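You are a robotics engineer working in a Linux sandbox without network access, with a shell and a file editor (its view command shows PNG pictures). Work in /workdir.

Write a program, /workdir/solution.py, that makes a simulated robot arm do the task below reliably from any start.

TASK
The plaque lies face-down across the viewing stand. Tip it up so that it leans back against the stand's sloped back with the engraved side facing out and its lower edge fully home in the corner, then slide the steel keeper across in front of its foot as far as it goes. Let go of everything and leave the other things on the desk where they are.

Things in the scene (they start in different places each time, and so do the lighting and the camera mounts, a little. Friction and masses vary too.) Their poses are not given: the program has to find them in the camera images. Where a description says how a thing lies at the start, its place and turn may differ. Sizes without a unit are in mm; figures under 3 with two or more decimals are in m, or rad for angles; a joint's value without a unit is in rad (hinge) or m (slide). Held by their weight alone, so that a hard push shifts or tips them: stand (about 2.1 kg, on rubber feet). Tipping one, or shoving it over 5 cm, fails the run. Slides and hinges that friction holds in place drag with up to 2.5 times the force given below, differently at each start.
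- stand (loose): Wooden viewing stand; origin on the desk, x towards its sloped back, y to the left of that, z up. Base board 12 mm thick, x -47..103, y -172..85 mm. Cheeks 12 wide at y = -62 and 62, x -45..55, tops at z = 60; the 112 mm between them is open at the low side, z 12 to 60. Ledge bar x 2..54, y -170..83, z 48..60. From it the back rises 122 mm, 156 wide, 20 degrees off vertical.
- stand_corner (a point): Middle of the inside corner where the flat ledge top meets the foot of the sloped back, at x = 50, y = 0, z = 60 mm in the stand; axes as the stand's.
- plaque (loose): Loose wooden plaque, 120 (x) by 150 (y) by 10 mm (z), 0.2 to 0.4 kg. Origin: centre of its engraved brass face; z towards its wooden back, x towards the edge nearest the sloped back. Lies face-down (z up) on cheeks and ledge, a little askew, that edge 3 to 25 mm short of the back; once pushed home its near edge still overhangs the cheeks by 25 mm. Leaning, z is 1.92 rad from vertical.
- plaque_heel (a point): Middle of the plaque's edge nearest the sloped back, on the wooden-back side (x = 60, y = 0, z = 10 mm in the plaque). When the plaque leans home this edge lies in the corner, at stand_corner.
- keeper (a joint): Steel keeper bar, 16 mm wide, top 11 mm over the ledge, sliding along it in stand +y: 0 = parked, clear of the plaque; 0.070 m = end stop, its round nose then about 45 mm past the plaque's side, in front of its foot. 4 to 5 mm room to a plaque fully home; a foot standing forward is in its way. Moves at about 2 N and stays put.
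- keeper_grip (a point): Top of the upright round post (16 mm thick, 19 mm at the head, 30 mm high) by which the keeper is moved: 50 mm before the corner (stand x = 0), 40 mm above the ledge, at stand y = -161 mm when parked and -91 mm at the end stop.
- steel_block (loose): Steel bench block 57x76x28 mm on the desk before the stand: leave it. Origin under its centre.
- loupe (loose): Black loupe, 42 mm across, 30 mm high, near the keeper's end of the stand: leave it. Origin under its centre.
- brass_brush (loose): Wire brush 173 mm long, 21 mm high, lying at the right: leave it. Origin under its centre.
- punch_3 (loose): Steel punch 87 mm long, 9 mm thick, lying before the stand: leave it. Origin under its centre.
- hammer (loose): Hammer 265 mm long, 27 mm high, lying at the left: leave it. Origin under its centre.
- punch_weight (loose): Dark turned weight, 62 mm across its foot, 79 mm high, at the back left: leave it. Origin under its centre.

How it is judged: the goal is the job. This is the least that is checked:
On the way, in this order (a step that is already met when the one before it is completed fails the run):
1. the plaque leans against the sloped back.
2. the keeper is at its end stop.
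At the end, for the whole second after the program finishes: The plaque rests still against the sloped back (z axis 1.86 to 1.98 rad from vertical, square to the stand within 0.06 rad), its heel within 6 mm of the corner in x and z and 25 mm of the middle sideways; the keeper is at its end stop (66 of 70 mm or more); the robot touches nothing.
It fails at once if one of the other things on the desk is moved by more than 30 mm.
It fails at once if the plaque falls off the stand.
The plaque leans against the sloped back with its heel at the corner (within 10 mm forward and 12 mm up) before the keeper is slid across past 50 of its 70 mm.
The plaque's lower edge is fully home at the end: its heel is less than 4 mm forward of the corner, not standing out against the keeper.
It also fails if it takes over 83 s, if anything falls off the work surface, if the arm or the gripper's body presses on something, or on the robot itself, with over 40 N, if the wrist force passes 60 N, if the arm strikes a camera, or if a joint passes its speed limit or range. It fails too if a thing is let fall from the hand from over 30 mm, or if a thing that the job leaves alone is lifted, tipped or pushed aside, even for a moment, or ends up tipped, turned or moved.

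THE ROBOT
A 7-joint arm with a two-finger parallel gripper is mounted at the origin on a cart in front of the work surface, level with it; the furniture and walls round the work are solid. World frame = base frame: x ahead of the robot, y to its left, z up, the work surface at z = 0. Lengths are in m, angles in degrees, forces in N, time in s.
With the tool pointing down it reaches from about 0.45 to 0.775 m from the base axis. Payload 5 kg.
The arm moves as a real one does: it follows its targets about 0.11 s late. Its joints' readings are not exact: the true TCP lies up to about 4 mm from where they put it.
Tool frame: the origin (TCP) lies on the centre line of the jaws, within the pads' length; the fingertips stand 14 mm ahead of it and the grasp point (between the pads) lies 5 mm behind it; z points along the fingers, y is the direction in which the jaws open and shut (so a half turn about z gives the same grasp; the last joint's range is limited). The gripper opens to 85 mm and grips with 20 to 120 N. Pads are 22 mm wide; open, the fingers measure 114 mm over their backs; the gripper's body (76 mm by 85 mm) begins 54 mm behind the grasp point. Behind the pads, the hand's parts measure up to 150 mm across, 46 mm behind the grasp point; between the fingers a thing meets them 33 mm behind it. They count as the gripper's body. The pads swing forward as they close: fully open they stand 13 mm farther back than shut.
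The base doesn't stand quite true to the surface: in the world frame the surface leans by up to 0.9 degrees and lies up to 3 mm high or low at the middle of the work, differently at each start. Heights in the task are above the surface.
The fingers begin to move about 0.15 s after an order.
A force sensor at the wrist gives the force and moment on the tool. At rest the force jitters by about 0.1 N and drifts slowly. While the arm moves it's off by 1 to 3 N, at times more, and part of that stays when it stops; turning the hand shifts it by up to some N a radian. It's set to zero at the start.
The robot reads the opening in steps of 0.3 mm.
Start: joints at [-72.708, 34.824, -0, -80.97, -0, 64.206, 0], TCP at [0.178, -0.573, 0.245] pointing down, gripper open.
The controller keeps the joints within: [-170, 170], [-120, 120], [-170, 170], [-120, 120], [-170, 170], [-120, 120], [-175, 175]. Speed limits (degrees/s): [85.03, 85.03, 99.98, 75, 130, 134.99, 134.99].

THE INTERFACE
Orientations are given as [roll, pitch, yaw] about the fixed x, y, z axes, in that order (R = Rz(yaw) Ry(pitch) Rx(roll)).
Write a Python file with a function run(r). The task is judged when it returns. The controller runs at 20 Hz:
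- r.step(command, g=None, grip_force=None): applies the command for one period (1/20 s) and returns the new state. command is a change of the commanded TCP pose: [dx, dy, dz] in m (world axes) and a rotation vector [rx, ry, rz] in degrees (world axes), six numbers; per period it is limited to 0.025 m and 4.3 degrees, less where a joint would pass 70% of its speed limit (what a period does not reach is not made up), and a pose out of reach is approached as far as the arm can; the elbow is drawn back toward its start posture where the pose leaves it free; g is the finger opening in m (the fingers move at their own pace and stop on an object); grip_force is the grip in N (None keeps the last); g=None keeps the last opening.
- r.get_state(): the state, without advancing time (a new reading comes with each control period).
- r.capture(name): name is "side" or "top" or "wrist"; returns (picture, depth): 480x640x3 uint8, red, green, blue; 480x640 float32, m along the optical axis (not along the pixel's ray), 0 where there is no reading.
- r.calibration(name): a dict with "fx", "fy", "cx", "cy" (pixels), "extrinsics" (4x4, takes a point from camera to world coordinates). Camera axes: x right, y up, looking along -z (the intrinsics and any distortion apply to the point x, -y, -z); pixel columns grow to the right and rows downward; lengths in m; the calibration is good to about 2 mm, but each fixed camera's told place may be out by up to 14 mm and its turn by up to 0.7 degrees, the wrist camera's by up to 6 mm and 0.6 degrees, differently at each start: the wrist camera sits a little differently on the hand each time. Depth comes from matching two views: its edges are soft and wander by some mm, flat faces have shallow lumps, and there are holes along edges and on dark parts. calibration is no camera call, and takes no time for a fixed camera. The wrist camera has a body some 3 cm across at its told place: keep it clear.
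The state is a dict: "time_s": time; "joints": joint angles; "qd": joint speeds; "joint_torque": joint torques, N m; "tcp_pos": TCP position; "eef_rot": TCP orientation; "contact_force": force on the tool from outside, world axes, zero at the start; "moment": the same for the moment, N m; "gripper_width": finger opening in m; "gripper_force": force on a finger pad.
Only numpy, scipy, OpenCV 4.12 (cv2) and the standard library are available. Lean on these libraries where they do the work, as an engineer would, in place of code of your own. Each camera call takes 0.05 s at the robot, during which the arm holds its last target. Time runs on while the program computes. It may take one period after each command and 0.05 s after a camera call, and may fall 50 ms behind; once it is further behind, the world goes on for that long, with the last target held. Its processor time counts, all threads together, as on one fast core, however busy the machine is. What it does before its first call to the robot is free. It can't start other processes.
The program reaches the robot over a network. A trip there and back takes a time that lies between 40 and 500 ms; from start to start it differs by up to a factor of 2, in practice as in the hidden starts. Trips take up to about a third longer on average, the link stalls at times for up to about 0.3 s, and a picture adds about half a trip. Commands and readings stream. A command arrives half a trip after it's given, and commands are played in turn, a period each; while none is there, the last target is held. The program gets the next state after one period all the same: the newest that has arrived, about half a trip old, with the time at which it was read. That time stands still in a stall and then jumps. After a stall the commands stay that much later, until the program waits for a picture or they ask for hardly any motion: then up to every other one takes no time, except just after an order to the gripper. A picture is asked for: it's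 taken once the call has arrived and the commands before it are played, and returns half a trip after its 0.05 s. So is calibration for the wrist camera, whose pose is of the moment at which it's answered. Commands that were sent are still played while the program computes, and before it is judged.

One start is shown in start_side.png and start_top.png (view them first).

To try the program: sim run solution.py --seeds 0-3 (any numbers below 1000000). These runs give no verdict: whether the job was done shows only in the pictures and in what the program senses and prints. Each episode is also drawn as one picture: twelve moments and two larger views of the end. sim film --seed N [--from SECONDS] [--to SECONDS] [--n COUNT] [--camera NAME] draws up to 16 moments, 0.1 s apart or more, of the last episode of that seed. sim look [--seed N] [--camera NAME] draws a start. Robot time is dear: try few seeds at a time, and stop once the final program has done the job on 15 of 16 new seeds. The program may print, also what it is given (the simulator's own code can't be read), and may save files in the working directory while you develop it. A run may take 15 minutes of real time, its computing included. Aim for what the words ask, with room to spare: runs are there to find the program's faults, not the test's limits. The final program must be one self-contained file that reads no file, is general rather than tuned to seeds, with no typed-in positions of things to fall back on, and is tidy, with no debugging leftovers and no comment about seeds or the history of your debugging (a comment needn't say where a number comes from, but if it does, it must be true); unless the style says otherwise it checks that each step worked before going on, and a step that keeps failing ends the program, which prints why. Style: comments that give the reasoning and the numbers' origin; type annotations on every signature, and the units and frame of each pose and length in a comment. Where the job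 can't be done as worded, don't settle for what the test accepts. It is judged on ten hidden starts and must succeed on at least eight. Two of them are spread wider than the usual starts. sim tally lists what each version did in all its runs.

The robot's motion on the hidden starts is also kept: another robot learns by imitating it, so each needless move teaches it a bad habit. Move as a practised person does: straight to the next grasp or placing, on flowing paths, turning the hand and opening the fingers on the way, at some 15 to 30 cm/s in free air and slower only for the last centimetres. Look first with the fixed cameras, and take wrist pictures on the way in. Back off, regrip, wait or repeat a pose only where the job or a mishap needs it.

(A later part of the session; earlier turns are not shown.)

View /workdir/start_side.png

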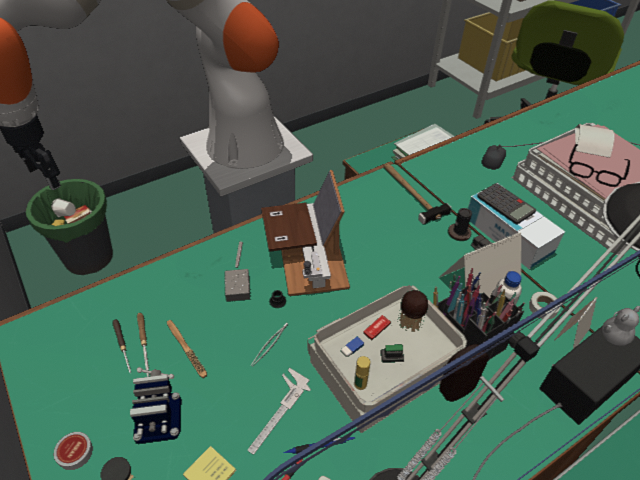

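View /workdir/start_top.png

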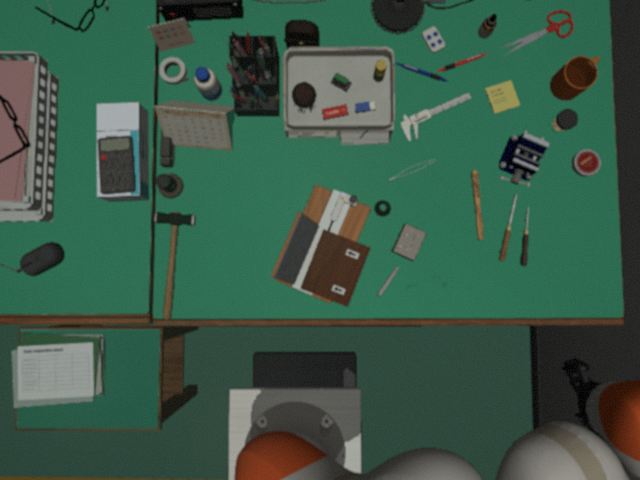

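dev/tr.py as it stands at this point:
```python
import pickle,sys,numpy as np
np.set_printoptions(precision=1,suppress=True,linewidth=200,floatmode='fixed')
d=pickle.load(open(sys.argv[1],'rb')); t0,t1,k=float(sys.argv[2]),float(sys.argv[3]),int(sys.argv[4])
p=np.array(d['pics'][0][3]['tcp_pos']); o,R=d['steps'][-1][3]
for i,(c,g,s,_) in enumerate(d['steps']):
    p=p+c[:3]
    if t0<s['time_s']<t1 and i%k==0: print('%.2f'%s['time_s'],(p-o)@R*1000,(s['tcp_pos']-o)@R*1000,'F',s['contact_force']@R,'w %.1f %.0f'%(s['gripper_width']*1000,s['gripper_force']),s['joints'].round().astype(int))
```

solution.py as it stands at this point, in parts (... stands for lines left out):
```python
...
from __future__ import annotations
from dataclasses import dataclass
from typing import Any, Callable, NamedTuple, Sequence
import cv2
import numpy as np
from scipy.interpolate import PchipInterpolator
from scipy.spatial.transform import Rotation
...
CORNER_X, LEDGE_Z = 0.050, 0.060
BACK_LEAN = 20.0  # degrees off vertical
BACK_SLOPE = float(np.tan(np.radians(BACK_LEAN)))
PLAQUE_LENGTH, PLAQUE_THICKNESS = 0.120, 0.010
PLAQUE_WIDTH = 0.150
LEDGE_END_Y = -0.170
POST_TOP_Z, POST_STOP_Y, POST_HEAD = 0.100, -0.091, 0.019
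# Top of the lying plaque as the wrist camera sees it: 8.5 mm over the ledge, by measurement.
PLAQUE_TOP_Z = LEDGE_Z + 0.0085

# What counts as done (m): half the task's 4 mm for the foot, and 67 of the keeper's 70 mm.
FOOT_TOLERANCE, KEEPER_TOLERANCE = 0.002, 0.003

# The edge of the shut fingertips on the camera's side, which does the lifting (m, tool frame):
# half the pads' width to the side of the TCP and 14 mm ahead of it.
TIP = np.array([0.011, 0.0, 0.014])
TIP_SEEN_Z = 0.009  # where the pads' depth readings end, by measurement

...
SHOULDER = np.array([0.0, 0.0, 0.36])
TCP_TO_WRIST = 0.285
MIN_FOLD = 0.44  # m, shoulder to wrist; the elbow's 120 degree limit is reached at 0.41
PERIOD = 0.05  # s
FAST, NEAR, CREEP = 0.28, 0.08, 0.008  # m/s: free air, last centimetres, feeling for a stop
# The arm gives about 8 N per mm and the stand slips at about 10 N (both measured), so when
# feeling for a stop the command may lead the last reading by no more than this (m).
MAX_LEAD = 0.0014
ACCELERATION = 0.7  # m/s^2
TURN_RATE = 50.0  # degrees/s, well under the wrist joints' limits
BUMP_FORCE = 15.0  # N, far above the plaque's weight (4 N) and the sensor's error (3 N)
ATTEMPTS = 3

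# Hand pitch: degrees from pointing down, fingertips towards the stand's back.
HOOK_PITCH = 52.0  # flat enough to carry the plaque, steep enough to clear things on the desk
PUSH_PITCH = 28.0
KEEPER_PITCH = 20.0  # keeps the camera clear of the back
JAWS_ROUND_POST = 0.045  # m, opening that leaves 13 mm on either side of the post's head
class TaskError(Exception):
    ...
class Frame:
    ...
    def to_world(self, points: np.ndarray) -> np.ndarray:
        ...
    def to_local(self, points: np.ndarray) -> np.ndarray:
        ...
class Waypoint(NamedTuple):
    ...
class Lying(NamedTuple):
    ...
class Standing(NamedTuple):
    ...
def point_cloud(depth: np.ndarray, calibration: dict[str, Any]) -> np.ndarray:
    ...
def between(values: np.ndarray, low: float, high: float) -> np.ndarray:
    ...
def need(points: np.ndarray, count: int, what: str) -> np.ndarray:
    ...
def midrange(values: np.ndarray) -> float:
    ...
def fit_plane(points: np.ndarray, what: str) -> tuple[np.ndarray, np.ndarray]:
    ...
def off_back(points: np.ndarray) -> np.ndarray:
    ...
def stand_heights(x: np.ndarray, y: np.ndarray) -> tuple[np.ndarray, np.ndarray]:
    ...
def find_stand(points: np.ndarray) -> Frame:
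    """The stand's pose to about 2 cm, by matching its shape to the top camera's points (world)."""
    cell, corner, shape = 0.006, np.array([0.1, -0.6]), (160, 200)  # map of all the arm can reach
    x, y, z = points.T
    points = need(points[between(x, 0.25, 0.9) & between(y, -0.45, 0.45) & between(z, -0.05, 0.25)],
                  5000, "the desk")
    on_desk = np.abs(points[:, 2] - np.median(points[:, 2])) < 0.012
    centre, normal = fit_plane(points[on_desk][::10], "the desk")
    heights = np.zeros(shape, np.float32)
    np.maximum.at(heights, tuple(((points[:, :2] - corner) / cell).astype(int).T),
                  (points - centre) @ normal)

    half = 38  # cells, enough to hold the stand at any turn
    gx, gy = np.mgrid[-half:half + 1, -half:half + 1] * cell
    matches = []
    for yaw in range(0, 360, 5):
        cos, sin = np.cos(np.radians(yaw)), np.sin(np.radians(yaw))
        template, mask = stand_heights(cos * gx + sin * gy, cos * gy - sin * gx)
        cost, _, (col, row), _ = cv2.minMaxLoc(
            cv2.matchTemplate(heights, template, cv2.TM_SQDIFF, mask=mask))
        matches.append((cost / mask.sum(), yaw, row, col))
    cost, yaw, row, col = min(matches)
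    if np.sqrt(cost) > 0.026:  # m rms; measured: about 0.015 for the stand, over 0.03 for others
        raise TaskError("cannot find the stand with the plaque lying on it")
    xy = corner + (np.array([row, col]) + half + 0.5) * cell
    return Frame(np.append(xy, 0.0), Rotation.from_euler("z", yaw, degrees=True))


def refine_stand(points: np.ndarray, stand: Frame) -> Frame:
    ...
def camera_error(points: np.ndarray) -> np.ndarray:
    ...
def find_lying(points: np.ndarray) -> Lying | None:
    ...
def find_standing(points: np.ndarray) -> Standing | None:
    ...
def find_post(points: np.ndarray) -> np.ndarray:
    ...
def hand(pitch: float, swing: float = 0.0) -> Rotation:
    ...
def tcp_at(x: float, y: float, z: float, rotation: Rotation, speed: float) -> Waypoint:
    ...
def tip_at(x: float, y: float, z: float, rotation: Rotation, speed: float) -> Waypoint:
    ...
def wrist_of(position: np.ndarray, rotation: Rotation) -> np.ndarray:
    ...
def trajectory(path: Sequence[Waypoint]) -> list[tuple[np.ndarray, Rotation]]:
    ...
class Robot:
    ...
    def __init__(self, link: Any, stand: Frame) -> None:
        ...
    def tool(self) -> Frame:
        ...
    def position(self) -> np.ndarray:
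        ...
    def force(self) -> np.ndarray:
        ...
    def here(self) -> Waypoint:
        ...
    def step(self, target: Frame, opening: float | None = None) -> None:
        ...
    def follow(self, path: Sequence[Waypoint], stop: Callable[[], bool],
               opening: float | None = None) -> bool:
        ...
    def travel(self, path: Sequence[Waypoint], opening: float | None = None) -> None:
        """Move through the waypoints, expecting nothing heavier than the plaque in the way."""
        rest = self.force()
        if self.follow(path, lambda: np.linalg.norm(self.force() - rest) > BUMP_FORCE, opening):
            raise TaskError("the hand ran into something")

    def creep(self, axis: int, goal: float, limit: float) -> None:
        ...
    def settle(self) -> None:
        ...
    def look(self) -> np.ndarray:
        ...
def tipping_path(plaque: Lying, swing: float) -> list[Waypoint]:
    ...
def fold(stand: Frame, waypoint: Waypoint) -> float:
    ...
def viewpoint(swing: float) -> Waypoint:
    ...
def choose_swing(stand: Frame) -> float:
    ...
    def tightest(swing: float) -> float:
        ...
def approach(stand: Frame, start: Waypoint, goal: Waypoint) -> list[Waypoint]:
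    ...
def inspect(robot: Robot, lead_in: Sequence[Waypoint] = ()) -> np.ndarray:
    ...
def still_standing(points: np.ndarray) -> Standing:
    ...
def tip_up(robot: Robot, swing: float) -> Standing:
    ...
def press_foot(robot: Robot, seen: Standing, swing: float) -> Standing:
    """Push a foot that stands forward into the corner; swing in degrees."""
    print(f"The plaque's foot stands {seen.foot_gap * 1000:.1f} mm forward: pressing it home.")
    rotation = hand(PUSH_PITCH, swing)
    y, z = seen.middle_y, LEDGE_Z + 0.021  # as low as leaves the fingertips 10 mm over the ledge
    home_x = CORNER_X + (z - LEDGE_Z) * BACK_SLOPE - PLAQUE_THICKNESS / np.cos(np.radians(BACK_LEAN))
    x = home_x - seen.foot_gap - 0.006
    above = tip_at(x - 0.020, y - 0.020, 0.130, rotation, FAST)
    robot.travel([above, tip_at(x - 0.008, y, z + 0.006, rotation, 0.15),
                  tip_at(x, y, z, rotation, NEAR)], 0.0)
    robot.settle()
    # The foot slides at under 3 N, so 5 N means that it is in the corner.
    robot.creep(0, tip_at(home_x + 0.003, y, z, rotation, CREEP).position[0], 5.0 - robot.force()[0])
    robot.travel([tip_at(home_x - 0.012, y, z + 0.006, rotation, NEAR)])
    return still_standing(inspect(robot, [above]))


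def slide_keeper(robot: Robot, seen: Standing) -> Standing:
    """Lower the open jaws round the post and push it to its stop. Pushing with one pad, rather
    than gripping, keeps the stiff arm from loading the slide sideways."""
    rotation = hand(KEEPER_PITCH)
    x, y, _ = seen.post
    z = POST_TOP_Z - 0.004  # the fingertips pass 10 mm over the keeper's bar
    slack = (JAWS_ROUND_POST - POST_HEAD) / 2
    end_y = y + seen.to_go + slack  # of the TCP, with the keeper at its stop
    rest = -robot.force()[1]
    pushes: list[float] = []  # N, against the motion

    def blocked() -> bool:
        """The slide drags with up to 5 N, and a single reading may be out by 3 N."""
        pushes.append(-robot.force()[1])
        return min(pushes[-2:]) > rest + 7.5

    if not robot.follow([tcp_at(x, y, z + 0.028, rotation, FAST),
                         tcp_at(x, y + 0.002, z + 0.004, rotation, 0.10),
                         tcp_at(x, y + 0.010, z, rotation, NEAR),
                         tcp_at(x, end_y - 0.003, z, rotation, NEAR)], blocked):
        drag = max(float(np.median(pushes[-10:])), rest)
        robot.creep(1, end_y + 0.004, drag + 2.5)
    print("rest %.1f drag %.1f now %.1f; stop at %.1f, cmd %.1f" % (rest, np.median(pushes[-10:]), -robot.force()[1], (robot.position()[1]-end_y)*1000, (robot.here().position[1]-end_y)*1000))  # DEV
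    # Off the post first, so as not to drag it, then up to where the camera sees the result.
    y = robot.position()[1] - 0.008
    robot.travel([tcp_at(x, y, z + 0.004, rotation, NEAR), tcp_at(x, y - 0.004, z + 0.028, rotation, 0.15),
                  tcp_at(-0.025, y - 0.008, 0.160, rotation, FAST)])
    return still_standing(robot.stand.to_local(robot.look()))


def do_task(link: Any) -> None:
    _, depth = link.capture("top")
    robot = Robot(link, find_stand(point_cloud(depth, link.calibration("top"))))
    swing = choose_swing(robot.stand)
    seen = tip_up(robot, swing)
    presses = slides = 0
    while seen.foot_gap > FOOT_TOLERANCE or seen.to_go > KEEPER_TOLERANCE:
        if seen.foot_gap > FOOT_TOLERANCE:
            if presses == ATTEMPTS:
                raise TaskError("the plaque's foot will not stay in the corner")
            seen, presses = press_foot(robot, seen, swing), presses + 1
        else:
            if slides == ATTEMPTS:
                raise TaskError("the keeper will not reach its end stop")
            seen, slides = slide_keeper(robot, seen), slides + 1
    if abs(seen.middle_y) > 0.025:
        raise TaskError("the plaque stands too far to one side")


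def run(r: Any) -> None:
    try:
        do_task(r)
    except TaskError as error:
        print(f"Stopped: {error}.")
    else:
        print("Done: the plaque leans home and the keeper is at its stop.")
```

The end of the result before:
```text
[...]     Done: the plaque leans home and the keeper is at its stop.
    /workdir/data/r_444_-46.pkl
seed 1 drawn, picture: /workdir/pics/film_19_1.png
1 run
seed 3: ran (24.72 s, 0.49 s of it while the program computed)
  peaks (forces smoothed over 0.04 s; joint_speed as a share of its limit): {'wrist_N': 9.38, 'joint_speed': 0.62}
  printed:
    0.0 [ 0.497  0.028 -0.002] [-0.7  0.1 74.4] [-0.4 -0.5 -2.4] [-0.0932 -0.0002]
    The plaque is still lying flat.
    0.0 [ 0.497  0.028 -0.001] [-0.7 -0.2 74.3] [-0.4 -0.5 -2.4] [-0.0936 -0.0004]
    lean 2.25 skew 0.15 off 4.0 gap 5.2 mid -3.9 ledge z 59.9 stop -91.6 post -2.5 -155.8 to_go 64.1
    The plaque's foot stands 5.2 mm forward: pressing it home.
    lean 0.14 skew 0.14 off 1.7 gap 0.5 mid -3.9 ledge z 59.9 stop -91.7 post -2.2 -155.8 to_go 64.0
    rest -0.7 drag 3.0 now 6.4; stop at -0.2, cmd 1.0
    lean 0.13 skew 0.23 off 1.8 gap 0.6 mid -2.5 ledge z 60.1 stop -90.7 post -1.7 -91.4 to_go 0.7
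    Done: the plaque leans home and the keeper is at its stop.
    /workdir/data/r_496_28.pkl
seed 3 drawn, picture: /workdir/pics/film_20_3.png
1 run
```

```bash
cd /workdir; python3 dev/tr.py data/r_496_28.pkl 13.5 19 2 | cut -c1-90; sim film --seed 3 --from 13 --to 23.5 --n 16 --camera wrist
```

View /workdir/pics/film_20_3.png

```text
13.58 [ -23.4 -127.1  150.3] [ -12.5 -107.5  152.8] F [-1.7  0.2 -2.0] w 45.1 0 [ -26   43
13.68 [ -25.0 -130.0  150.0] [ -19.8 -120.5  151.1] F [-1.5 -0.4 -0.4] w 45.1 0 [ -26   44
13.78 [ -25.0 -130.0  150.0] [ -23.7 -127.6  150.2] F [-1.9 -0.3  0.3] w 45.1 0 [ -26   45
14.16 [ -24.8 -128.9  150.0] [ -25.0 -129.9  150.0] F [-0.7  0.7 -0.2] w 45.1 0 [ -26   45
14.26 [ -23.4 -120.2  149.9] [ -25.0 -129.7  149.9] F [-0.7  0.2 -0.3] w 45.1 0 [ -26   45
14.36 [ -20.6 -103.6  149.5] [ -24.4 -126.0  149.9] F [-1.0 -0.9 -0.3] w 41.3 0 [ -26   45
14.46 [-16.3 -80.9 148.2] [ -22.6 -115.2  149.7] F [-0.3 -0.7 -0.0] w 26.7 0 [ -27   44   
14.56 [-10.5 -55.3 145.2] [-19.3 -97.1 149.1] F [-1.5 -0.6 -0.3] w 11.8 0 [ -27   42   17 
14.66 [ -4.9 -35.6 141.1] [-14.6 -73.7 147.3] F [-1.8  0.2 -0.2] w 0.3 0 [ -28   40   18  
14.76 [ -0.6 -24.2 137.3] [ -8.8 -50.0 144.0] F [0.7 2.4 0.2] w 0.0 0 [ -28   38   19 -102
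14.86 [  2.4 -16.0 129.0] [ -3.6 -32.9 140.1] F [-1.5  2.4 -0.1] w 0.0 0 [ -28   37   20 -
14.96 [  5.2  -8.7 114.0] [  0.2 -22.4 135.1] F [0.1 1.1 0.9] w 0.0 0 [ -28   37   20 -107
15.06 [ 9.1 -4.4 99.2] [  3.2 -14.1 124.4] F [-1.7  1.2  0.4] w 0.0 0 [ -28   38   20 -108
15.16 [13.3 -3.9 92.2] [  6.4  -7.7 109.6] F [-0.6  0.9  0.7] w 0.0 0 [ -28   39   21 -109
15.26 [18.8 -3.9 88.6] [10.2 -4.5 97.7] F [-1.1  1.7 -1.7] w 0.0 0 [ -28   41   21 -110   
15.36 [19.5 -3.9 88.2] [15.1 -3.9 91.4] F [-0.3  0.7 -0.7] w 0.0 0 [ -28   41   21 -110   
15.46 [19.5 -3.9 88.2] [18.8 -3.8 88.7] F [-0.2  0.7 -0.8] w 0.0 0 [ -27   42   21 -110   
15.56 [20.3 -3.9 88.2] [19.5 -3.8 88.2] F [-0.7  0.5 -0.4] w 0.0 0 [ -27   42   21 -110   
15.66 [21.0 -3.9 88.2] [19.8 -3.8 88.2] F [-0.8  0.4 -0.2] w 0.0 0 [ -27   42   21 -110   
15.76 [21.6 -3.9 88.2] [20.5 -3.8 88.1] F [-0.8  0.5 -0.4] w 0.0 0 [ -27   42   21 -110   
15.86 [22.3 -3.9 88.2] [21.1 -3.9 88.2] F [-0.8  0.6 -0.4] w 0.0 0 [ -27   42   21 -110   
15.96 [22.8 -3.9 88.2] [21.7 -3.9 88.2] F [-0.9  0.5 -0.3] w 0.0 0 [ -27   42   21 -110   
16.06 [23.5 -3.9 88.2] [22.4 -3.8 88.2] F [-0.9  0.8 -0.5] w 0.0 0 [ -27   42   22 -110   
16.16 [24.1 -3.9 88.2] [23.0 -3.9 88.2] F [-0.7  0.7 -0.4] w 0.0 0 [ -27   42   22 -110   
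16.26 [24.7 -3.9 88.2] [23.6 -3.9 88.2] F [-0.7  0.5 -0.1] w 0.0 0 [ -27   42   22 -109   
16.36 [25.3 -3.9 88.2] [24.3 -3.9 88.2] F [-1.0  0.6 -0.3] w 0.0 0 [ -27   42   22 -109   
16.46 [26.0 -3.9 88.2] [24.9 -3.9 88.2] F [-0.9  0.7 -0.2] w 0.0 0 [ -27   42   22 -109   
16.56 [26.7 -3.9 88.2] [25.5 -3.9 88.1] F [-0.9  0.7 -0.3] w 0.0 0 [ -27   42   22 -109   
16.66 [27.3 -3.9 88.2] [26.2 -3.9 88.2] F [-0.8  0.8 -0.2] w 0.0 0 [ -26   42   22 -109   
16.76 [27.9 -3.9 88.2] [26.8 -3.9 88.2] F [-0.9  0.5 -0.3] w 0.0 0 [ -26   42   22 -109   
16.86 [28.5 -3.9 88.2] [27.4 -3.9 88.2] F [-0.7  0.8 -0.4] w 0.0 0 [ -26   42   22 -109   
16.96 [29.1 -3.9 88.2] [28.0 -3.8 88.2] F [-0.7  0.7 -0.2] w 0.0 0 [ -26   42   22 -109   
17.06 [29.8 -3.9 88.2] [28.7 -3.8 88.1] F [-0.6  0.7 -0.2] w 0.0 0 [ -26   42   22 -109   
17.16 [30.3 -3.9 88.2] [29.2 -3.9 88.1] F [-2.2  0.7 -0.5] w 0.0 1 [ -26   42   22 -109   
17.26 [31.0 -3.9 88.2] [29.8 -3.9 88.1] F [-2.3  0.6 -0.7] w 0.0 1 [ -26   42   22 -109   
17.36 [31.5 -3.9 88.2] [30.4 -3.9 88.2] F [-2.3  0.6 -0.5] w 0.0 1 [ -26   42   22 -109   
17.46 [32.2 -3.9 88.2] [31.0 -3.9 88.1] F [-2.2  0.7 -0.7] w 0.0 1 [ -26   42   22 -109   
17.56 [32.7 -3.9 88.2] [31.5 -3.9 88.1] F [-2.1  0.9 -0.8] w 0.0 1 [ -26   42   22 -109   
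17.66 [33.3 -3.9 88.2] [32.2 -3.9 88.1] F [-2.2  0.6 -0.9] w 0.0 1 [ -26   42   22 -109   
17.76 [33.9 -3.9 88.2] [32.7 -3.9 88.1] F [-3.0  0.5 -0.9] w 0.0 1 [ -26   42   22 -109   
17.86 [31.2 -3.9 89.2] [33.0 -3.9 88.1] F [-11.6   2.7   2.4] w -0.0 6 [ -26   42   22 -10
17.96 [24.6 -3.9 91.8] [32.7 -3.9 88.3] F [-0.1  0.7 -0.6] w 0.0 0 [ -26   42   22 -109   
18.06 [19.4 -3.9 93.9] [29.1 -3.8 90.1] F [-0.2  0.8 -0.5] w 0.0 0 [ -26   42   22 -109   
18.16 [18.4 -4.1 95.0] [23.0 -3.9 92.4] F [-1.9  0.1  0.0] w 0.0 0 [ -27   41   22 -110   
18.26 [ 15.7  -5.6 102.0] [19.4 -3.9 94.0] F [-0.9  0.4 -0.7] w 0.0 0 [ -27   41   22 -110
18.36 [ 10.4  -9.7 115.7] [17.7 -4.4 97.1] F [ 0.1  1.1 -1.4] w 2.3 0 [ -28   41   22 -110
18.46 [  3.3 -17.9 132.0] [ 14.1  -6.6 106.1] F [ 0.4  1.5 -1.7] w 16.9 0 [ -28   40   22 
18.56 [ -2.6 -28.1 138.8] [  8.4 -12.0 120.5] F [ 0.2  0.9 -0.6] w 32.1 0 [ -28   38   21 
18.66 [ -9.2 -44.7 143.3] [  1.7 -21.0 133.5] F [-0.2  1.5  1.6] w 44.8 0 [ -29   37   21 
18.76 [-15.8 -68.8 147.0] [ -4.3 -32.9 139.9] F [-0.7  2.7 -0.6] w 45.1 0 [ -29   38   20 
18.86 [-20.5 -93.3 149.0] [-10.9 -51.8 144.3] F [-0.3  2.4  0.1] w 45.1 0 [ -28   39   19 
18.96 [ -23.2 -113.0  149.8] [-16.9 -76.0 147.6] F [-0.2 -0.1  0.8] w 45.1 0 [ -28   40   
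picture: /workdir/pics/part_1_3.png
```

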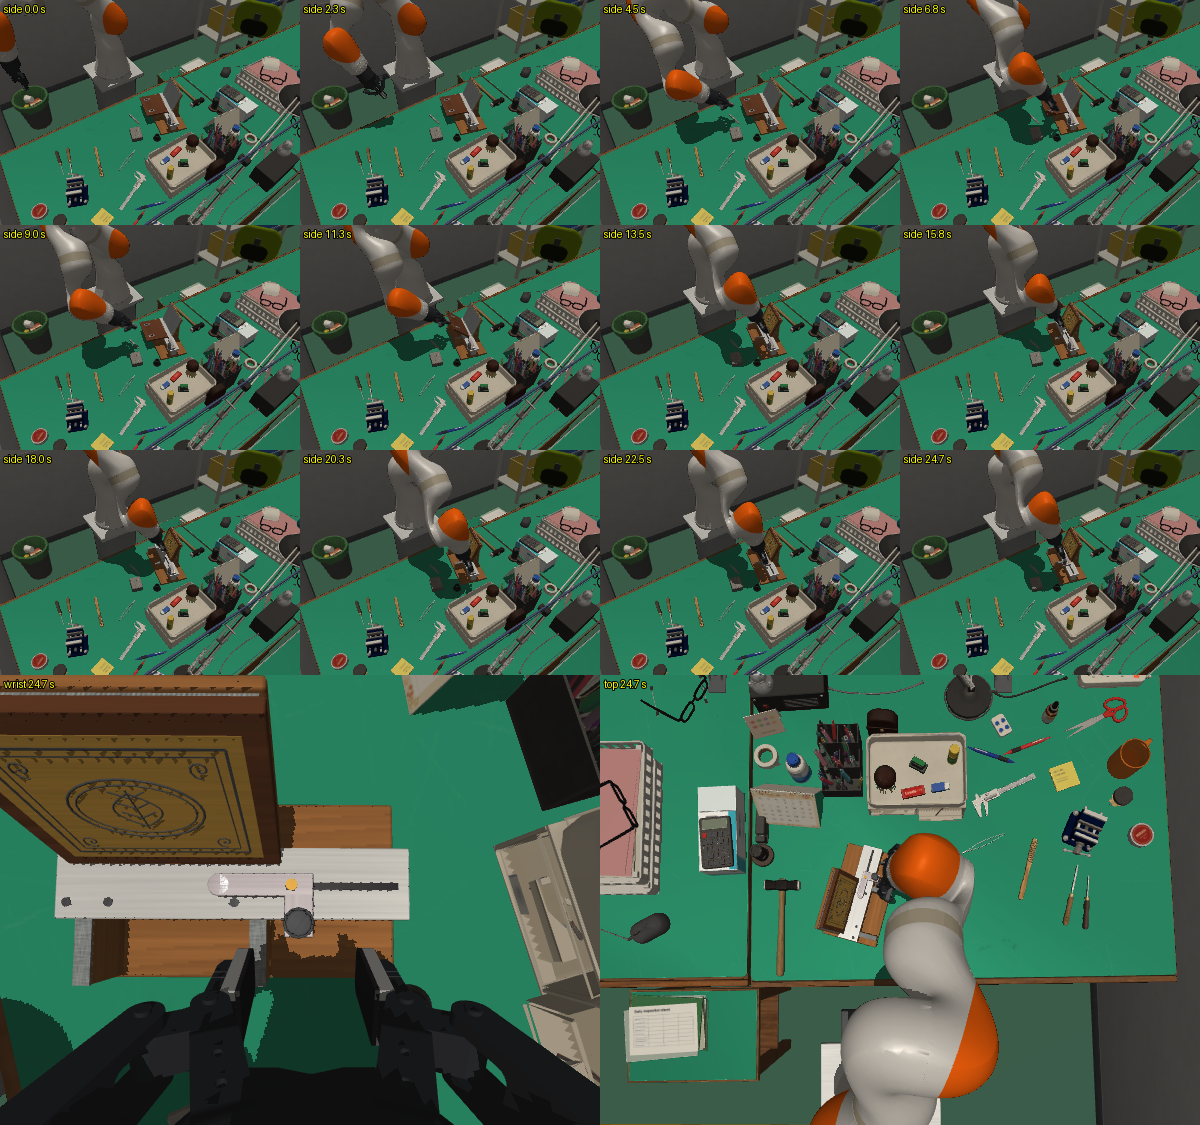

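```bash
cd /workdir; python3 - <<'E'
s=open('solution.py').read()
s=''.join(l for l in s.splitlines(True) if not l.rstrip().endswith('# DEV'))
def rep(a,b):
    global s
    assert s.count(a)==1,a
    s=s.replace(a,b)
def span(a,b,new):
    global s
    i=s.index(a); j=s.index(b,i) if b else len(s)
    s=s[:i]+new+s[j:]
rep("x = home_x - seen.foot_gap - 0.006","x = home_x - seen.foot_gap - 0.004")
rep("    robot.creep(0, tip_at(home_x + 0.003, y, z, rotation, CREEP).position[0], 5.0 - robot.force()[0])",
    "    farthest = tip_at(home_x + 0.005, y, z, rotation, CREEP).position[0]\n    robot.creep(0, farthest, 5.0 - robot.force()[0])")
rep("BUMP_FORCE = 15.0  # N, far above the plaque's weight (4 N) and the sensor's error (3 N)","BUMP_FORCE = 20.0  # N: above any push that the job needs, and half of what the arm may press with")
rep("""        rest = self.force()
        if self.follow(path, lambda: np.linalg.norm(self.force() - rest) > BUMP_FORCE, opening):""","""        if self.follow(path, lambda: np.linalg.norm(self.force()) > BUMP_FORCE, opening):""")
rep("and 67 of the keeper's 70 mm.\nFOOT_TOLERANCE, KEEPER_TOLERANCE = 0.002, 0.003","and for the keeper the stop itself,\n# give or take the camera's error.\nFOOT_TOLERANCE, KEEPER_TOLERANCE = 0.002, 0.0025")
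rep("measured: about 0.015 for the stand, over 0.03 for others","measured: 0.015 when right, over 0.03 when wrong")
span("    rest = -robot.force()[1]\n","    if not robot.follow",'''    rest = -robot.force()[1]
    pushes: list[float] = []  # N, against the motion, read while the keeper slides

    def blocked() -> bool:
        """The slide drags with up to 5 N; two readings in a row must be well above that."""
        if robot.position()[1] > y + slack:
            pushes.append(-robot.force()[1])
        return len(pushes) > 1 and min(pushes[-2:]) > rest + 7.5

''')
rep('''        drag = max(float(np.median(pushes[-10:])), rest)
''','''        # The stop shows as a rise over this slide's own drag, well before the stand would slip.
        drag = float(np.median(pushes)) if len(pushes) > 2 else rest + 5.0
''')
rep('''    y = robot.position()[1] - 0.008
    robot.travel([tcp_at(x, y, z + 0.004, rotation, NEAR), tcp_at(x, y - 0.004, z + 0.028, rotation, 0.15),
                  tcp_at(-0.025, y - 0.008, 0.160, rotation, FAST)])''','''    clear_y = robot.position()[1] - 0.008
    robot.travel([tcp_at(x, clear_y, z + 0.004, rotation, NEAR),
                  tcp_at(x, clear_y - 0.004, z + 0.028, rotation, 0.15),
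                  tcp_at(-0.025, clear_y - 0.008, 0.160, rotation, FAST)])''')
rep("def do_task(link: Any) -> None:\n",'def do_task(link: Any) -> Standing:\n    """Do the job and return what the last picture shows; the foot always goes before the keeper."""\n')
rep('''to one side")
''','''to one side")
    return seen
''')
rep("        do_task(r)\n","        seen = do_task(r)\n")
rep('''print("Done: the plaque leans home and the keeper is at its stop.")''','''print(f"Done. By the wrist camera the foot is {seen.foot_gap * 1000:.1f} mm from the corner, "
              f"the plaque {seen.middle_y * 1000:.0f} mm off the middle "
              f"and the keeper {seen.to_go * 1000:.1f} mm from its stop.")''')
open('solution.py','w').write(s)
E
cat solution.py; awk 'length>105' solution.py
```

```text
"""Tip the plaque up against the stand's back, then slide the keeper in front of its foot.

The plaque is too wide to grip, so the shut fingers go under its overhanging edge and swing it
up about its foot. Then the open jaws go round the keeper's post and one pad pushes it along
until the wrist feels the stop. Wrist pictures taken between these moves check each result.

Lengths are in m, angles in degrees, forces in N, times in s, unless a comment says otherwise.
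Frames: "world" is the robot's base frame; "stand" and "tool" are as in the task description.
"""
from __future__ import annotations

from dataclasses import dataclass
from typing import Any, Callable, NamedTuple, Sequence

import cv2
import numpy as np
from scipy.interpolate import PchipInterpolator
from scipy.spatial.transform import Rotation

# Stand, plaque and keeper, from the task description (m, stand frame).
CORNER_X, LEDGE_Z = 0.050, 0.060
BACK_LEAN = 20.0  # degrees off vertical
BACK_SLOPE = float(np.tan(np.radians(BACK_LEAN)))
PLAQUE_LENGTH, PLAQUE_THICKNESS = 0.120, 0.010
PLAQUE_WIDTH = 0.150
LEDGE_END_Y = -0.170
POST_TOP_Z, POST_STOP_Y, POST_HEAD = 0.100, -0.091, 0.019
# Top of the lying plaque as the wrist camera sees it: 8.5 mm over the ledge, by measurement.
PLAQUE_TOP_Z = LEDGE_Z + 0.0085

# What counts as done (m): half the task's 4 mm for the foot, and for the keeper the stop itself,
# give or take the camera's error.
FOOT_TOLERANCE, KEEPER_TOLERANCE = 0.002, 0.0025

# The edge of the shut fingertips on the camera's side, which does the lifting (m, tool frame):
# half the pads' width to the side of the TCP and 14 mm ahead of it.
TIP = np.array([0.011, 0.0, 0.014])
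TIP_SEEN_Z = 0.009  # where the pads' depth readings end, by measurement

# Arm, worked out from the start pose: shoulder (m, world) and the distance from TCP to wrist (m).
SHOULDER = np.array([0.0, 0.0, 0.36])
TCP_TO_WRIST = 0.285
MIN_FOLD = 0.44  # m, shoulder to wrist; the elbow's 120 degree limit is reached at 0.41

PERIOD = 0.05  # s
FAST, NEAR, CREEP = 0.28, 0.08, 0.008  # m/s: free air, last centimetres, feeling for a stop
# The arm gives about 8 N per mm and the stand slips at about 10 N (both measured), so when
# feeling for a stop the command may lead the last reading by no more than this (m).
MAX_LEAD = 0.0014
ACCELERATION = 0.7  # m/s^2
TURN_RATE = 50.0  # degrees/s, well under the wrist joints' limits
BUMP_FORCE = 20.0  # N: above any push that the job needs, and half of what the arm may press with
ATTEMPTS = 3

# Hand pitch: degrees from pointing down, fingertips towards the stand's back.
HOOK_PITCH = 52.0  # flat enough to carry the plaque, steep enough to clear things on the desk
PUSH_PITCH = 28.0
KEEPER_PITCH = 20.0  # keeps the camera clear of the back
JAWS_ROUND_POST = 0.045  # m, opening that leaves 13 mm on either side of the post's head


class TaskError(Exception):
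    """A step failed and cannot be repeated safely."""


@dataclass(frozen=True)
class Frame:
    """A pose in the world frame: origin in m, and rotation from local to world axes."""

    origin: np.ndarray
    rotation: Rotation

    def to_world(self, points: np.ndarray) -> np.ndarray:
        return points @ self.rotation.as_matrix().T + self.origin

    def to_local(self, points: np.ndarray) -> np.ndarray:
        return (points - self.origin) @ self.rotation.as_matrix()


class Waypoint(NamedTuple):
    """TCP position (m) and orientation in the stand frame, and the speed (m/s) on the way there."""

    position: np.ndarray
    rotation: Rotation
    speed: float


class Lying(NamedTuple):
    """Middle of the near edge of the plaque lying flat (m, stand frame)."""

    edge_x: float
    middle_y: float


class Standing(NamedTuple):
    """The leaning plaque and the keeper (m, stand frame)."""

    foot_gap: float  # how far the worse end of the heel stands forward of the corner
    middle_y: float  # of the plaque
    post: np.ndarray  # centre of the top of the keeper's post
    to_go: float  # the keeper's way to its end stop


# ---------------------------------------------------------------------------------- perception


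def point_cloud(depth: np.ndarray, calibration: dict[str, Any]) -> np.ndarray:
    """The pixels that have a depth reading, as N x 3 points (m, world)."""
    row, col = np.nonzero(depth)
    d = depth[row, col]
    points = np.column_stack([(col - calibration["cx"]) / calibration["fx"] * d,
                              (calibration["cy"] - row) / calibration["fy"] * d, -d])
    pose = np.asarray(calibration["extrinsics"])
    return points @ pose[:3, :3].T + pose[:3, 3]


def between(values: np.ndarray, low: float, high: float) -> np.ndarray:
    return (values > low) & (values < high)


def need(points: np.ndarray, count: int, what: str) -> np.ndarray:
    """Pass the points on if there are enough of them to measure the thing they belong to."""
    if len(points) < count:
        raise TaskError(f"cannot see {what}")
    return points


def midrange(values: np.ndarray) -> float:
    """Midway between a face's two edges, ignoring stray points."""
    return float(np.percentile(values, [2, 98]).mean())


def fit_plane(points: np.ndarray, what: str) -> tuple[np.ndarray, np.ndarray]:
    """Centre (m) and upward unit normal of a face, in the points' frame; outliers are trimmed."""
    need(points, 200, what)
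    for _ in range(4):
        centre = points.mean(axis=0)
        normal = np.linalg.eigh(np.cov(points.T))[1][:, 0]
        error = (points - centre) @ normal
        points = points[np.abs(error) < 2.5 * error.std()]
    return centre, normal * np.sign(normal[2])


def off_back(points: np.ndarray) -> np.ndarray:
    """How far points (m, stand frame) lie in front of the sloped back, measured along x."""
    return CORNER_X + (points[..., 2] - LEDGE_Z) * BACK_SLOPE - points[..., 0]


def stand_heights(x: np.ndarray, y: np.ndarray) -> tuple[np.ndarray, np.ndarray]:
    """Height (m) of the stand and lying plaque at x, y (m, stand frame), and where it counts."""
    height = np.zeros(x.shape, np.float32)
    height[between(x, -0.047, 0.103) & between(y, -0.172, 0.085)] = 0.012  # base board
    height[between(x, 0.002, 0.054) & between(y, -0.170, 0.083)] = LEDGE_Z
    height[between(x, -0.084, 0.036) & between(y, -0.075, 0.075)] = PLAQUE_TOP_Z  # midway gap
    back = between(x, CORNER_X, 0.092) & between(y, -0.078, 0.078)
    height[back] = LEDGE_Z + (x[back] - CORNER_X) / BACK_SLOPE
    # A rim of bare desk counts too, except behind the back, which the camera cannot see.
    counts = between(x, -0.110, 0.092) & between(y, -0.190, 0.100)
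    return height, counts.astype(np.float32)


def find_stand(points: np.ndarray) -> Frame:
    """The stand's pose to about 2 cm, by matching its shape to the top camera's points (world)."""
    cell, corner, shape = 0.006, np.array([0.1, -0.6]), (160, 200)  # map of all the arm can reach
    x, y, z = points.T
    points = need(points[between(x, 0.25, 0.9) & between(y, -0.45, 0.45) & between(z, -0.05, 0.25)],
                  5000, "the desk")
    on_desk = np.abs(points[:, 2] - np.median(points[:, 2])) < 0.012
    centre, normal = fit_plane(points[on_desk][::10], "the desk")
    heights = np.zeros(shape, np.float32)
    np.maximum.at(heights, tuple(((points[:, :2] - corner) / cell).astype(int).T),
                  (points - centre) @ normal)

    half = 38  # cells, enough to hold the stand at any turn
    gx, gy = np.mgrid[-half:half + 1, -half:half + 1] * cell
    matches = []
    for yaw in range(0, 360, 5):
        cos, sin = np.cos(np.radians(yaw)), np.sin(np.radians(yaw))
        template, mask = stand_heights(cos * gx + sin * gy, cos * gy - sin * gx)
        cost, _, (col, row), _ = cv2.minMaxLoc(
            cv2.matchTemplate(heights, template, cv2.TM_SQDIFF, mask=mask))
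        matches.append((cost / mask.sum(), yaw, row, col))
    cost, yaw, row, col = min(matches)
    if np.sqrt(cost) > 0.026:  # m rms; measured: 0.015 when right, over 0.03 when wrong
        raise TaskError("cannot find the stand with the plaque lying on it")
    xy = corner + (np.array([row, col]) + half + 0.5) * cell
    return Frame(np.append(xy, 0.0), Rotation.from_euler("z", yaw, degrees=True))


def refine_stand(points: np.ndarray, stand: Frame) -> Frame:
    """The stand's pose from wrist points (world): the lying plaque gives level and height, the
    sloped back gives the turn and x, and the back's side edges give y."""
    for tolerance in (0.030, 0.008, 0.004):  # m, from the top camera's error down to depth noise
        local = stand.to_local(points)
        x, y, z = local.T
        top, up = fit_plane(local[between(x, -0.055, 0.010) & between(y, -0.045, 0.045)
                                  & (np.abs(z - PLAQUE_TOP_Z) < tolerance)], "the lying plaque")
        back = local[between(z, 0.095, 0.160) & between(y, -0.120, 0.120)
                     & (np.abs(off_back(local)) < tolerance)]
        middle, facing = fit_plane(back[np.abs(back[:, 1]) < 0.050], "the stand's back")
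        if abs(np.degrees(np.arcsin(up @ facing)) - BACK_LEAN) > 4.0:
            raise TaskError("the plaque does not lie flat on the stand")
        left = np.cross(facing, up)
        left /= np.linalg.norm(left)
        axes = np.column_stack([np.cross(left, up), left, up])
        dz = top @ up - PLAQUE_TOP_Z
        shift = np.array([-off_back(middle @ axes - [0.0, 0.0, dz]), midrange(back @ left), dz])
        stand = Frame(stand.to_world(axes @ shift), stand.rotation * Rotation.from_matrix(axes))
    return stand


def camera_error(points: np.ndarray) -> np.ndarray:
    """How far the wrist camera misplaces things (m, tool frame), from its points (tool frame) on
    the side of the shut pads. This takes out the mount's error of up to 6 mm."""
    x, y, z = points.T
    pads = need(points[between(x, 0.0, 0.022) & between(y, -0.02, 0.02) & between(z, -0.014, 0.025)],
                200, "the fingertips")
    side = np.percentile(pads[:, 0], 75)  # the rest of the fingers lies below the pads' side
    pads = pads[np.abs(pads[:, 0] - side) < 0.0012]
    return np.array([np.median(pads[:, 0]) - TIP[0], midrange(pads[:, 1]),
                     np.percentile(pads[:, 2], 99) - TIP_SEEN_Z])


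def find_lying(points: np.ndarray) -> Lying | None:
    """The plaque, if it lies flat; points in the stand frame. The keeper, which is as high, lies
    outside the window."""
    x, y, z = points.T
    top = points[between(x, -0.130, 0.0) & between(y, -0.110, 0.110)
                 & (np.abs(z - PLAQUE_TOP_Z) < 0.002)]
    if len(top) < 2000:
        return None
    middle_y = midrange(top[:, 1])
    # A strip on either side of the fingers, which may hide the middle; the mean cancels the skew.
    strips = [need(top[np.abs(top[:, 1] - middle_y - side) < 0.015], 200, "the plaque's near edge")
              for side in (-0.045, 0.045)]
    return Lying(float(np.mean([np.percentile(strip[:, 0], 1) for strip in strips])), middle_y)


def find_standing(points: np.ndarray) -> Standing | None:
    """The plaque and keeper, if the plaque leans on the back; points in the stand frame."""
    x, y, z = points.T
    face = points[between(z, 0.085, 0.160) & between(y, -0.110, 0.110)
                  & between(off_back(points), 0.006, 0.040)]
    if len(face) < 1500:
        return None
    centre, normal = fit_plane(face[np.abs(face[:, 1]) < 0.050], "the plaque's face")
    face = face[np.abs((face - centre) @ normal) < 0.002]
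    # The top edge rests on the back, so a foot standing forward shows as extra lean. From one
    # picture to the next, angles carry over better than positions do.
    extra_lean = np.arctan2(normal[2], -normal[0]) - np.radians(BACK_LEAN)  # rad
    skew = np.arctan2(normal[1], -normal[0])  # rad
    if extra_lean < np.radians(-3.0):  # not over its balance point
        return None
    gap = PLAQUE_LENGTH * extra_lean / np.cos(np.radians(BACK_LEAN)) + PLAQUE_WIDTH / 2 * abs(skew)
    middle_y = np.percentile(face[:, 1], 1) + PLAQUE_WIDTH / 2  # the far side may be out of view

    # The keeper is measured from the ledge's end in the same picture, so camera errors cancel.
    ledge = need(points[between(x, 0.038, 0.052) & between(y, -0.200, -0.120)
                        & (np.abs(z - LEDGE_Z) < 0.004)], 100, "the ledge's end")
    stop_y = np.percentile(ledge[:, 1], 1) + POST_STOP_Y - LEDGE_END_Y
    post = find_post(points)
    return Standing(float(gap), float(middle_y), post, float(stop_y - post[1]))


def find_post(points: np.ndarray) -> np.ndarray:
    """Centre of the top of the keeper's post (m, stand frame); points in the stand frame."""
    x, y, z = points.T
    head = need(points[between(x, -0.020, 0.020) & between(y, -0.185, -0.070)
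                       & between(z, POST_TOP_Z - 0.004, POST_TOP_Z + 0.008)], 40, "the keeper's post")
    head = head[np.linalg.norm(head - np.median(head, axis=0), axis=1) < POST_HEAD]
    return np.array([midrange(head[:, 0]), midrange(head[:, 1]), POST_TOP_Z])


# -------------------------------------------------------------------------------------- motion


def hand(pitch: float, swing: float = 0.0) -> Rotation:
    """Tool orientation in the stand frame: jaws along y, camera on top, pitched towards the back.
    swing (degrees) takes the wrist towards -y and keeps the pads' side parallel to the plaque's edge."""
    return Rotation.from_euler("YX", [-pitch, 180.0 + swing], degrees=True)


def tcp_at(x: float, y: float, z: float, rotation: Rotation, speed: float) -> Waypoint:
    """Waypoint with the TCP at x, y, z (m, stand frame)."""
    return Waypoint(np.array([x, y, z]), rotation, speed)


def tip_at(x: float, y: float, z: float, rotation: Rotation, speed: float) -> Waypoint:
    """Waypoint with the fingertips' lifting edge at x, y, z (m, stand frame)."""
    return Waypoint(np.array([x, y, z]) - rotation.apply(TIP), rotation, speed)


def wrist_of(position: np.ndarray, rotation: Rotation) -> np.ndarray:
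    """Where the arm's wrist is (m) for one or many TCP poses, in the poses' frame."""
    return position - rotation.apply([0.0, 0.0, TCP_TO_WRIST])


def trajectory(path: Sequence[Waypoint]) -> list[tuple[np.ndarray, Rotation]]:
    """One pose per period along a smooth curve through the waypoints, from rest to rest."""
    first = path[0].rotation
    knots = np.array([np.append(w.position, (w.rotation * first.inv()).as_rotvec(degrees=True))
                      for w in path])
    along = np.append(0.0, np.cumsum(np.linalg.norm(np.diff(knots[:, :3], axis=0), axis=1) + 1e-5))
    curve = PchipInterpolator(along, knots)  # does not overshoot between waypoints

    s, ds = np.linspace(0.0, along[-1], 300, retstep=True)
    speed = np.array([w.speed for w in path])[np.searchsorted(along, s)]
    speed = np.minimum(speed, TURN_RATE / (np.linalg.norm(curve(s, 1)[:, 3:], axis=1) + 1e-9))
    # The wrist of a turning hand can outrun the TCP, and its speed is what the big joints deliver.
    wrist = wrist_of(curve(s)[:, :3], Rotation.from_rotvec(curve(s)[:, 3:], degrees=True) * first)
    speed = np.minimum(speed, FAST / (np.linalg.norm(np.gradient(wrist, ds, axis=0), axis=1) + 1e-9))
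    # Slow down in bends.
    speed = np.minimum(speed, np.sqrt(2.0 * ACCELERATION
                                      / (np.linalg.norm(curve(s, 2)[:, :3], axis=1) + 1e-9)))
    speed[[0, -1]] = 0.0
    # No point may be passed faster than the acceleration allows from or to any other.
    speed = np.sqrt((speed ** 2 + 2.0 * ACCELERATION * np.abs(s[:, None] - s)).min(axis=1))
    times = np.append(0.0, np.cumsum(2.0 * ds / (speed[1:] + speed[:-1])))
    ticks = np.linspace(0.0, times[-1], int(times[-1] / PERIOD) + 2)[1:]
    return [(pose[:3], Rotation.from_rotvec(pose[3:], degrees=True) * first)
            for pose in curve(np.interp(ticks, times, s))]


class Robot:
    """The arm, commanded and observed in the stand frame."""

    def __init__(self, link: Any, stand: Frame) -> None:
        self.link = link
        self.stand = stand
        self.state = link.get_state()
        self.target = self.tool()  # commanded TCP pose (world)
        self.camera_error: np.ndarray | None = None  # m, tool frame

    def tool(self) -> Frame:
        """Measured TCP pose (world)."""
        return Frame(np.array(self.state["tcp_pos"]),
                     Rotation.from_euler("xyz", self.state["eef_rot"], degrees=True))

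    def position(self) -> np.ndarray:
        """Measured TCP position (m, stand frame)."""
        return self.stand.to_local(self.tool().origin)

    def force(self) -> np.ndarray:
        """Force on the tool (N, stand axes)."""
        return self.stand.rotation.inv().apply(self.state["contact_force"])

    def here(self) -> Waypoint:
        """Commanded TCP pose (stand frame)."""
        return Waypoint(self.stand.to_local(self.target.origin),
                        self.stand.rotation.inv() * self.target.rotation, FAST)

    def step(self, target: Frame, opening: float | None = None) -> None:
        """Command a TCP pose (world) and finger opening (m) for one period, with the least grip."""
        turn = (target.rotation * self.target.rotation.inv()).as_rotvec(degrees=True)
        self.state = self.link.step(np.append(target.origin - self.target.origin, turn), opening, 20.0)
        self.target = target

    def follow(self, path: Sequence[Waypoint], stop: Callable[[], bool],
               opening: float | None = None) -> bool:
        """Move through the waypoints. Returns True if stop() cut the move short."""
        for position, rotation in trajectory([self.here(), *path]):
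            self.step(Frame(self.stand.to_world(position), self.stand.rotation * rotation), opening)
            if stop():
                return True
        return False

    def travel(self, path: Sequence[Waypoint], opening: float | None = None) -> None:
        """Move through the waypoints, expecting nothing heavier than the plaque in the way."""
        if self.follow(path, lambda: np.linalg.norm(self.force()) > BUMP_FORCE, opening):
            raise TaskError("the hand ran into something")

    def creep(self, axis: int, goal: float, limit: float) -> None:
        """Push slowly along a stand axis until the TCP is commanded to goal (m) or the force
        against the motion reads more than limit (N). A stalled link halts the push by itself,
        since the command never gets far ahead of the last reading."""
        position = self.here().position
        for _ in range(120):  # 6 s
            if position[axis] >= goal or -self.force()[axis] > limit:
                return
            room = self.position()[axis] + MAX_LEAD - position[axis]
            position[axis] += np.clip(room, 0.0, CREEP * PERIOD)
            self.step(Frame(self.stand.to_world(position), self.target.rotation))

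    def settle(self) -> None:
        """Let the lagging arm catch up with its target, for up to a second."""
        for _ in range(20):
            if np.linalg.norm(self.tool().origin - self.target.origin) < 0.0012:
                return
            self.step(self.target)
        # Part of a command was not reached and is not made up: go on from where the arm is.
        self.target = self.tool()

    def look(self) -> np.ndarray:
        """Wrist camera points (m, world). The fingers must be shut for the first picture."""
        self.settle()
        _, depth = self.link.capture("wrist")
        points = point_cloud(depth, self.link.calibration("wrist"))
        self.state = self.link.get_state()
        tool = self.tool()
        if self.camera_error is None:
            self.camera_error = camera_error(tool.to_local(points))
        return points - tool.rotation.apply(self.camera_error)


# ---------------------------------------------------------------------------------------- task


def tipping_path(plaque: Lying, swing: float) -> list[Waypoint]:
    """Under the plaque's near edge, up and forward until its foot is in the corner, and over."""
    x, y = plaque.edge_x, plaque.middle_y
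    hook = hand(HOOK_PITCH, swing)
    # With the tip 15 mm under the edge, the pads' sloping side meets it at a tip height of 48 mm.
    path = [tip_at(x - 0.016, y, 0.066, hook, FAST),
            tip_at(x + 0.001, y, 0.045, hook, 0.12),
            tip_at(x + 0.015, y, 0.046, hook, NEAR),
            # The edge rides up on the pads and draws the foot along the ledge. Here the plaque is
            # 15 degrees up and just home.
            tip_at(-0.051, y, 0.079, hook, NEAR)]
    # Now the pads lie flat enough on the plaque to slip. The tip creeps towards the foot all the
    # way, so that its friction keeps the foot in the corner. The plaque passes its balance at
    # 95 degrees and meets the back at 110: the hand stops in between.
    for angle, radius, pitch, speed in ((38.0, 0.094, HOOK_PITCH, 0.12), (55.0, 0.091, 46.0, 0.15),
                                        (72.0, 0.088, 39.0, 0.15), (88.0, 0.086, 33.0, 0.12),
                                        (104.0, 0.084, PUSH_PITCH, 0.06)):
        sin, cos = np.sin(np.radians(angle)), np.cos(np.radians(angle))
        # The face's lower edge moves out of the corner as the heel slides down the back.
        foot_x = CORNER_X - PLAQUE_THICKNESS * (sin - BACK_SLOPE * max(cos, 0.0))
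        foot_z = LEDGE_Z - PLAQUE_THICKNESS * min(cos, 0.0)
        path.append(tip_at(foot_x - radius * cos, y, foot_z + radius * sin, hand(pitch, swing), speed))
    return path


def fold(stand: Frame, waypoint: Waypoint) -> float:
    """Distance (m) from shoulder to wrist at a waypoint: the less it is, the more the elbow bends."""
    wrist = stand.to_world(wrist_of(waypoint.position, waypoint.rotation))
    return float(np.linalg.norm(wrist - SHOULDER))


def viewpoint(swing: float) -> Waypoint:
    """On the way in, with the stand and the fingertips in the wrist camera's view; swing in degrees."""
    return tcp_at(-0.150, -0.030, 0.150, hand(48.0, swing), FAST)


def choose_swing(stand: Frame) -> float:
    """The least swing (degrees) that keeps the elbow off its limit: the stand can be so near the
    robot that the wrist of a pitched hand has to be held out to the side."""
    def tightest(swing: float) -> float:
        path = [viewpoint(swing), *tipping_path(Lying(CORNER_X - PLAQUE_LENGTH, 0.0), swing)]
        return min(fold(stand, waypoint) for waypoint in path)

    swings = np.arange(0.0, 41.0, 4.0)
    return float(next((s for s in swings if tightest(s) > MIN_FOLD), max(swings, key=tightest)))


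def approach(stand: Frame, start: Waypoint, goal: Waypoint) -> list[Waypoint]:
    """From start to goal, bowed away from the robot if a straight line would fold the elbow too far."""
    turn = (goal.rotation * start.rotation.inv()).as_rotvec()  # rad
    share = 0.6  # of the way; about where the wrist passes nearest the shoulder
    middle = Waypoint(start.position + share * (goal.position - start.position),
                      Rotation.from_rotvec(share * turn) * start.rotation, FAST)
    outward = stand.to_world(wrist_of(middle.position, middle.rotation)) * [1.0, 1.0, 0.0]
    outward = stand.rotation.inv().apply(outward / np.linalg.norm(outward))
    bow = max(0.0, MIN_FOLD + 0.010 - fold(stand, middle))
    return [middle._replace(position=middle.position + bow * outward), goal]


def inspect(robot: Robot, lead_in: Sequence[Waypoint] = ()) -> np.ndarray:
    """Go on to just above and before the parked keeper's post, opening the jaws for it, and look
    at the plaque from there. Returns the points (m, stand frame)."""
    robot.travel([*lead_in, tcp_at(-0.025, -0.130, 0.150, hand(PUSH_PITCH), FAST)], JAWS_ROUND_POST)
    return robot.stand.to_local(robot.look())


def still_standing(points: np.ndarray) -> Standing:
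    """find_standing, for when the plaque has been up already; points in the stand frame."""
    seen = find_standing(points)
    if seen is None:
        raise TaskError("the plaque no longer leans on the back")
    return seen


def tip_up(robot: Robot, swing: float) -> Standing:
    """Tip the plaque up against the back; swing in degrees."""
    for _ in range(ATTEMPTS):
        robot.travel(approach(robot.stand, robot.here(), viewpoint(swing)), 0.0)
        points = robot.look()
        robot.stand = refine_stand(points[::2], robot.stand)
        plaque = find_lying(robot.stand.to_local(points))
        if plaque is None:
            raise TaskError("cannot see the plaque on the stand")
        robot.travel(tipping_path(plaque, swing))
        points = inspect(robot)
        seen = find_standing(points)
        if seen is not None:
            return seen
        if find_lying(points) is None:
            raise TaskError("the plaque neither leans on the back nor lies flat")
        print("The plaque is still lying flat.")
    raise TaskError("the plaque would not tip up")


def press_foot(robot: Robot, seen: Standing, swing: float) -> Standing:
    """Push a foot that stands forward into the corner; swing in degrees."""
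    print(f"The plaque's foot stands {seen.foot_gap * 1000:.1f} mm forward: pressing it home.")
    rotation = hand(PUSH_PITCH, swing)
    y, z = seen.middle_y, LEDGE_Z + 0.021  # as low as leaves the fingertips 10 mm over the ledge
    home_x = CORNER_X + (z - LEDGE_Z) * BACK_SLOPE - PLAQUE_THICKNESS / np.cos(np.radians(BACK_LEAN))
    x = home_x - seen.foot_gap - 0.004
    above = tip_at(x - 0.020, y - 0.020, 0.130, rotation, FAST)
    robot.travel([above, tip_at(x - 0.008, y, z + 0.006, rotation, 0.15),
                  tip_at(x, y, z, rotation, NEAR)], 0.0)
    robot.settle()
    # The foot slides at under 3 N, so 5 N means that it is in the corner.
    farthest = tip_at(home_x + 0.005, y, z, rotation, CREEP).position[0]
    robot.creep(0, farthest, 5.0 - robot.force()[0])
    robot.travel([tip_at(home_x - 0.012, y, z + 0.006, rotation, NEAR)])
    return still_standing(inspect(robot, [above]))


def slide_keeper(robot: Robot, seen: Standing) -> Standing:
    """Lower the open jaws round the post and push it to its stop. Pushing with one pad, rather
    than gripping, keeps the stiff arm from loading the slide sideways."""
    rotation = hand(KEEPER_PITCH)
    x, y, _ = seen.post
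    z = POST_TOP_Z - 0.004  # the fingertips pass 10 mm over the keeper's bar
    slack = (JAWS_ROUND_POST - POST_HEAD) / 2
    end_y = y + seen.to_go + slack  # of the TCP, with the keeper at its stop
    rest = -robot.force()[1]
    pushes: list[float] = []  # N, against the motion, read while the keeper slides

    def blocked() -> bool:
        """The slide drags with up to 5 N; two readings in a row must be well above that."""
        if robot.position()[1] > y + slack:
            pushes.append(-robot.force()[1])
        return len(pushes) > 1 and min(pushes[-2:]) > rest + 7.5

    if not robot.follow([tcp_at(x, y, z + 0.028, rotation, FAST),
                         tcp_at(x, y + 0.002, z + 0.004, rotation, 0.10),
                         tcp_at(x, y + 0.010, z, rotation, NEAR),
                         tcp_at(x, end_y - 0.003, z, rotation, NEAR)], blocked):
        # The stop shows as a rise over this slide's own drag, well before the stand would slip.
        drag = float(np.median(pushes)) if len(pushes) > 2 else rest + 5.0
        robot.creep(1, end_y + 0.004, drag + 2.5)
    # Off the post first, so as not to drag it, then up to where the camera sees the result.
    clear_y = robot.position()[1] - 0.008
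    robot.travel([tcp_at(x, clear_y, z + 0.004, rotation, NEAR),
                  tcp_at(x, clear_y - 0.004, z + 0.028, rotation, 0.15),
                  tcp_at(-0.025, clear_y - 0.008, 0.160, rotation, FAST)])
    return still_standing(robot.stand.to_local(robot.look()))


def do_task(link: Any) -> Standing:
    """Do the job and return what the last picture shows; the foot always goes before the keeper."""
    _, depth = link.capture("top")
    robot = Robot(link, find_stand(point_cloud(depth, link.calibration("top"))))
    swing = choose_swing(robot.stand)
    seen = tip_up(robot, swing)
    presses = slides = 0
    while seen.foot_gap > FOOT_TOLERANCE or seen.to_go > KEEPER_TOLERANCE:
        if seen.foot_gap > FOOT_TOLERANCE:
            if presses == ATTEMPTS:
                raise TaskError("the plaque's foot will not stay in the corner")
            seen, presses = press_foot(robot, seen, swing), presses + 1
        else:
            if slides == ATTEMPTS:
                raise TaskError("the keeper will not reach its end stop")
            seen, slides = slide_keeper(robot, seen), slides + 1
    if abs(seen.middle_y) > 0.025:
        raise TaskError("the plaque stands too far to one side")
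    return seen


def run(r: Any) -> None:
    try:
        seen = do_task(r)
    except TaskError as error:
        print(f"Stopped: {error}.")
    else:
        print(f"Done. By the wrist camera the foot is {seen.foot_gap * 1000:.1f} mm from the corner, "
              f"the plaque {seen.middle_y * 1000:.0f} mm off the middle "
              f"and the keeper {seen.to_go * 1000:.1f} mm from its stop.")
```

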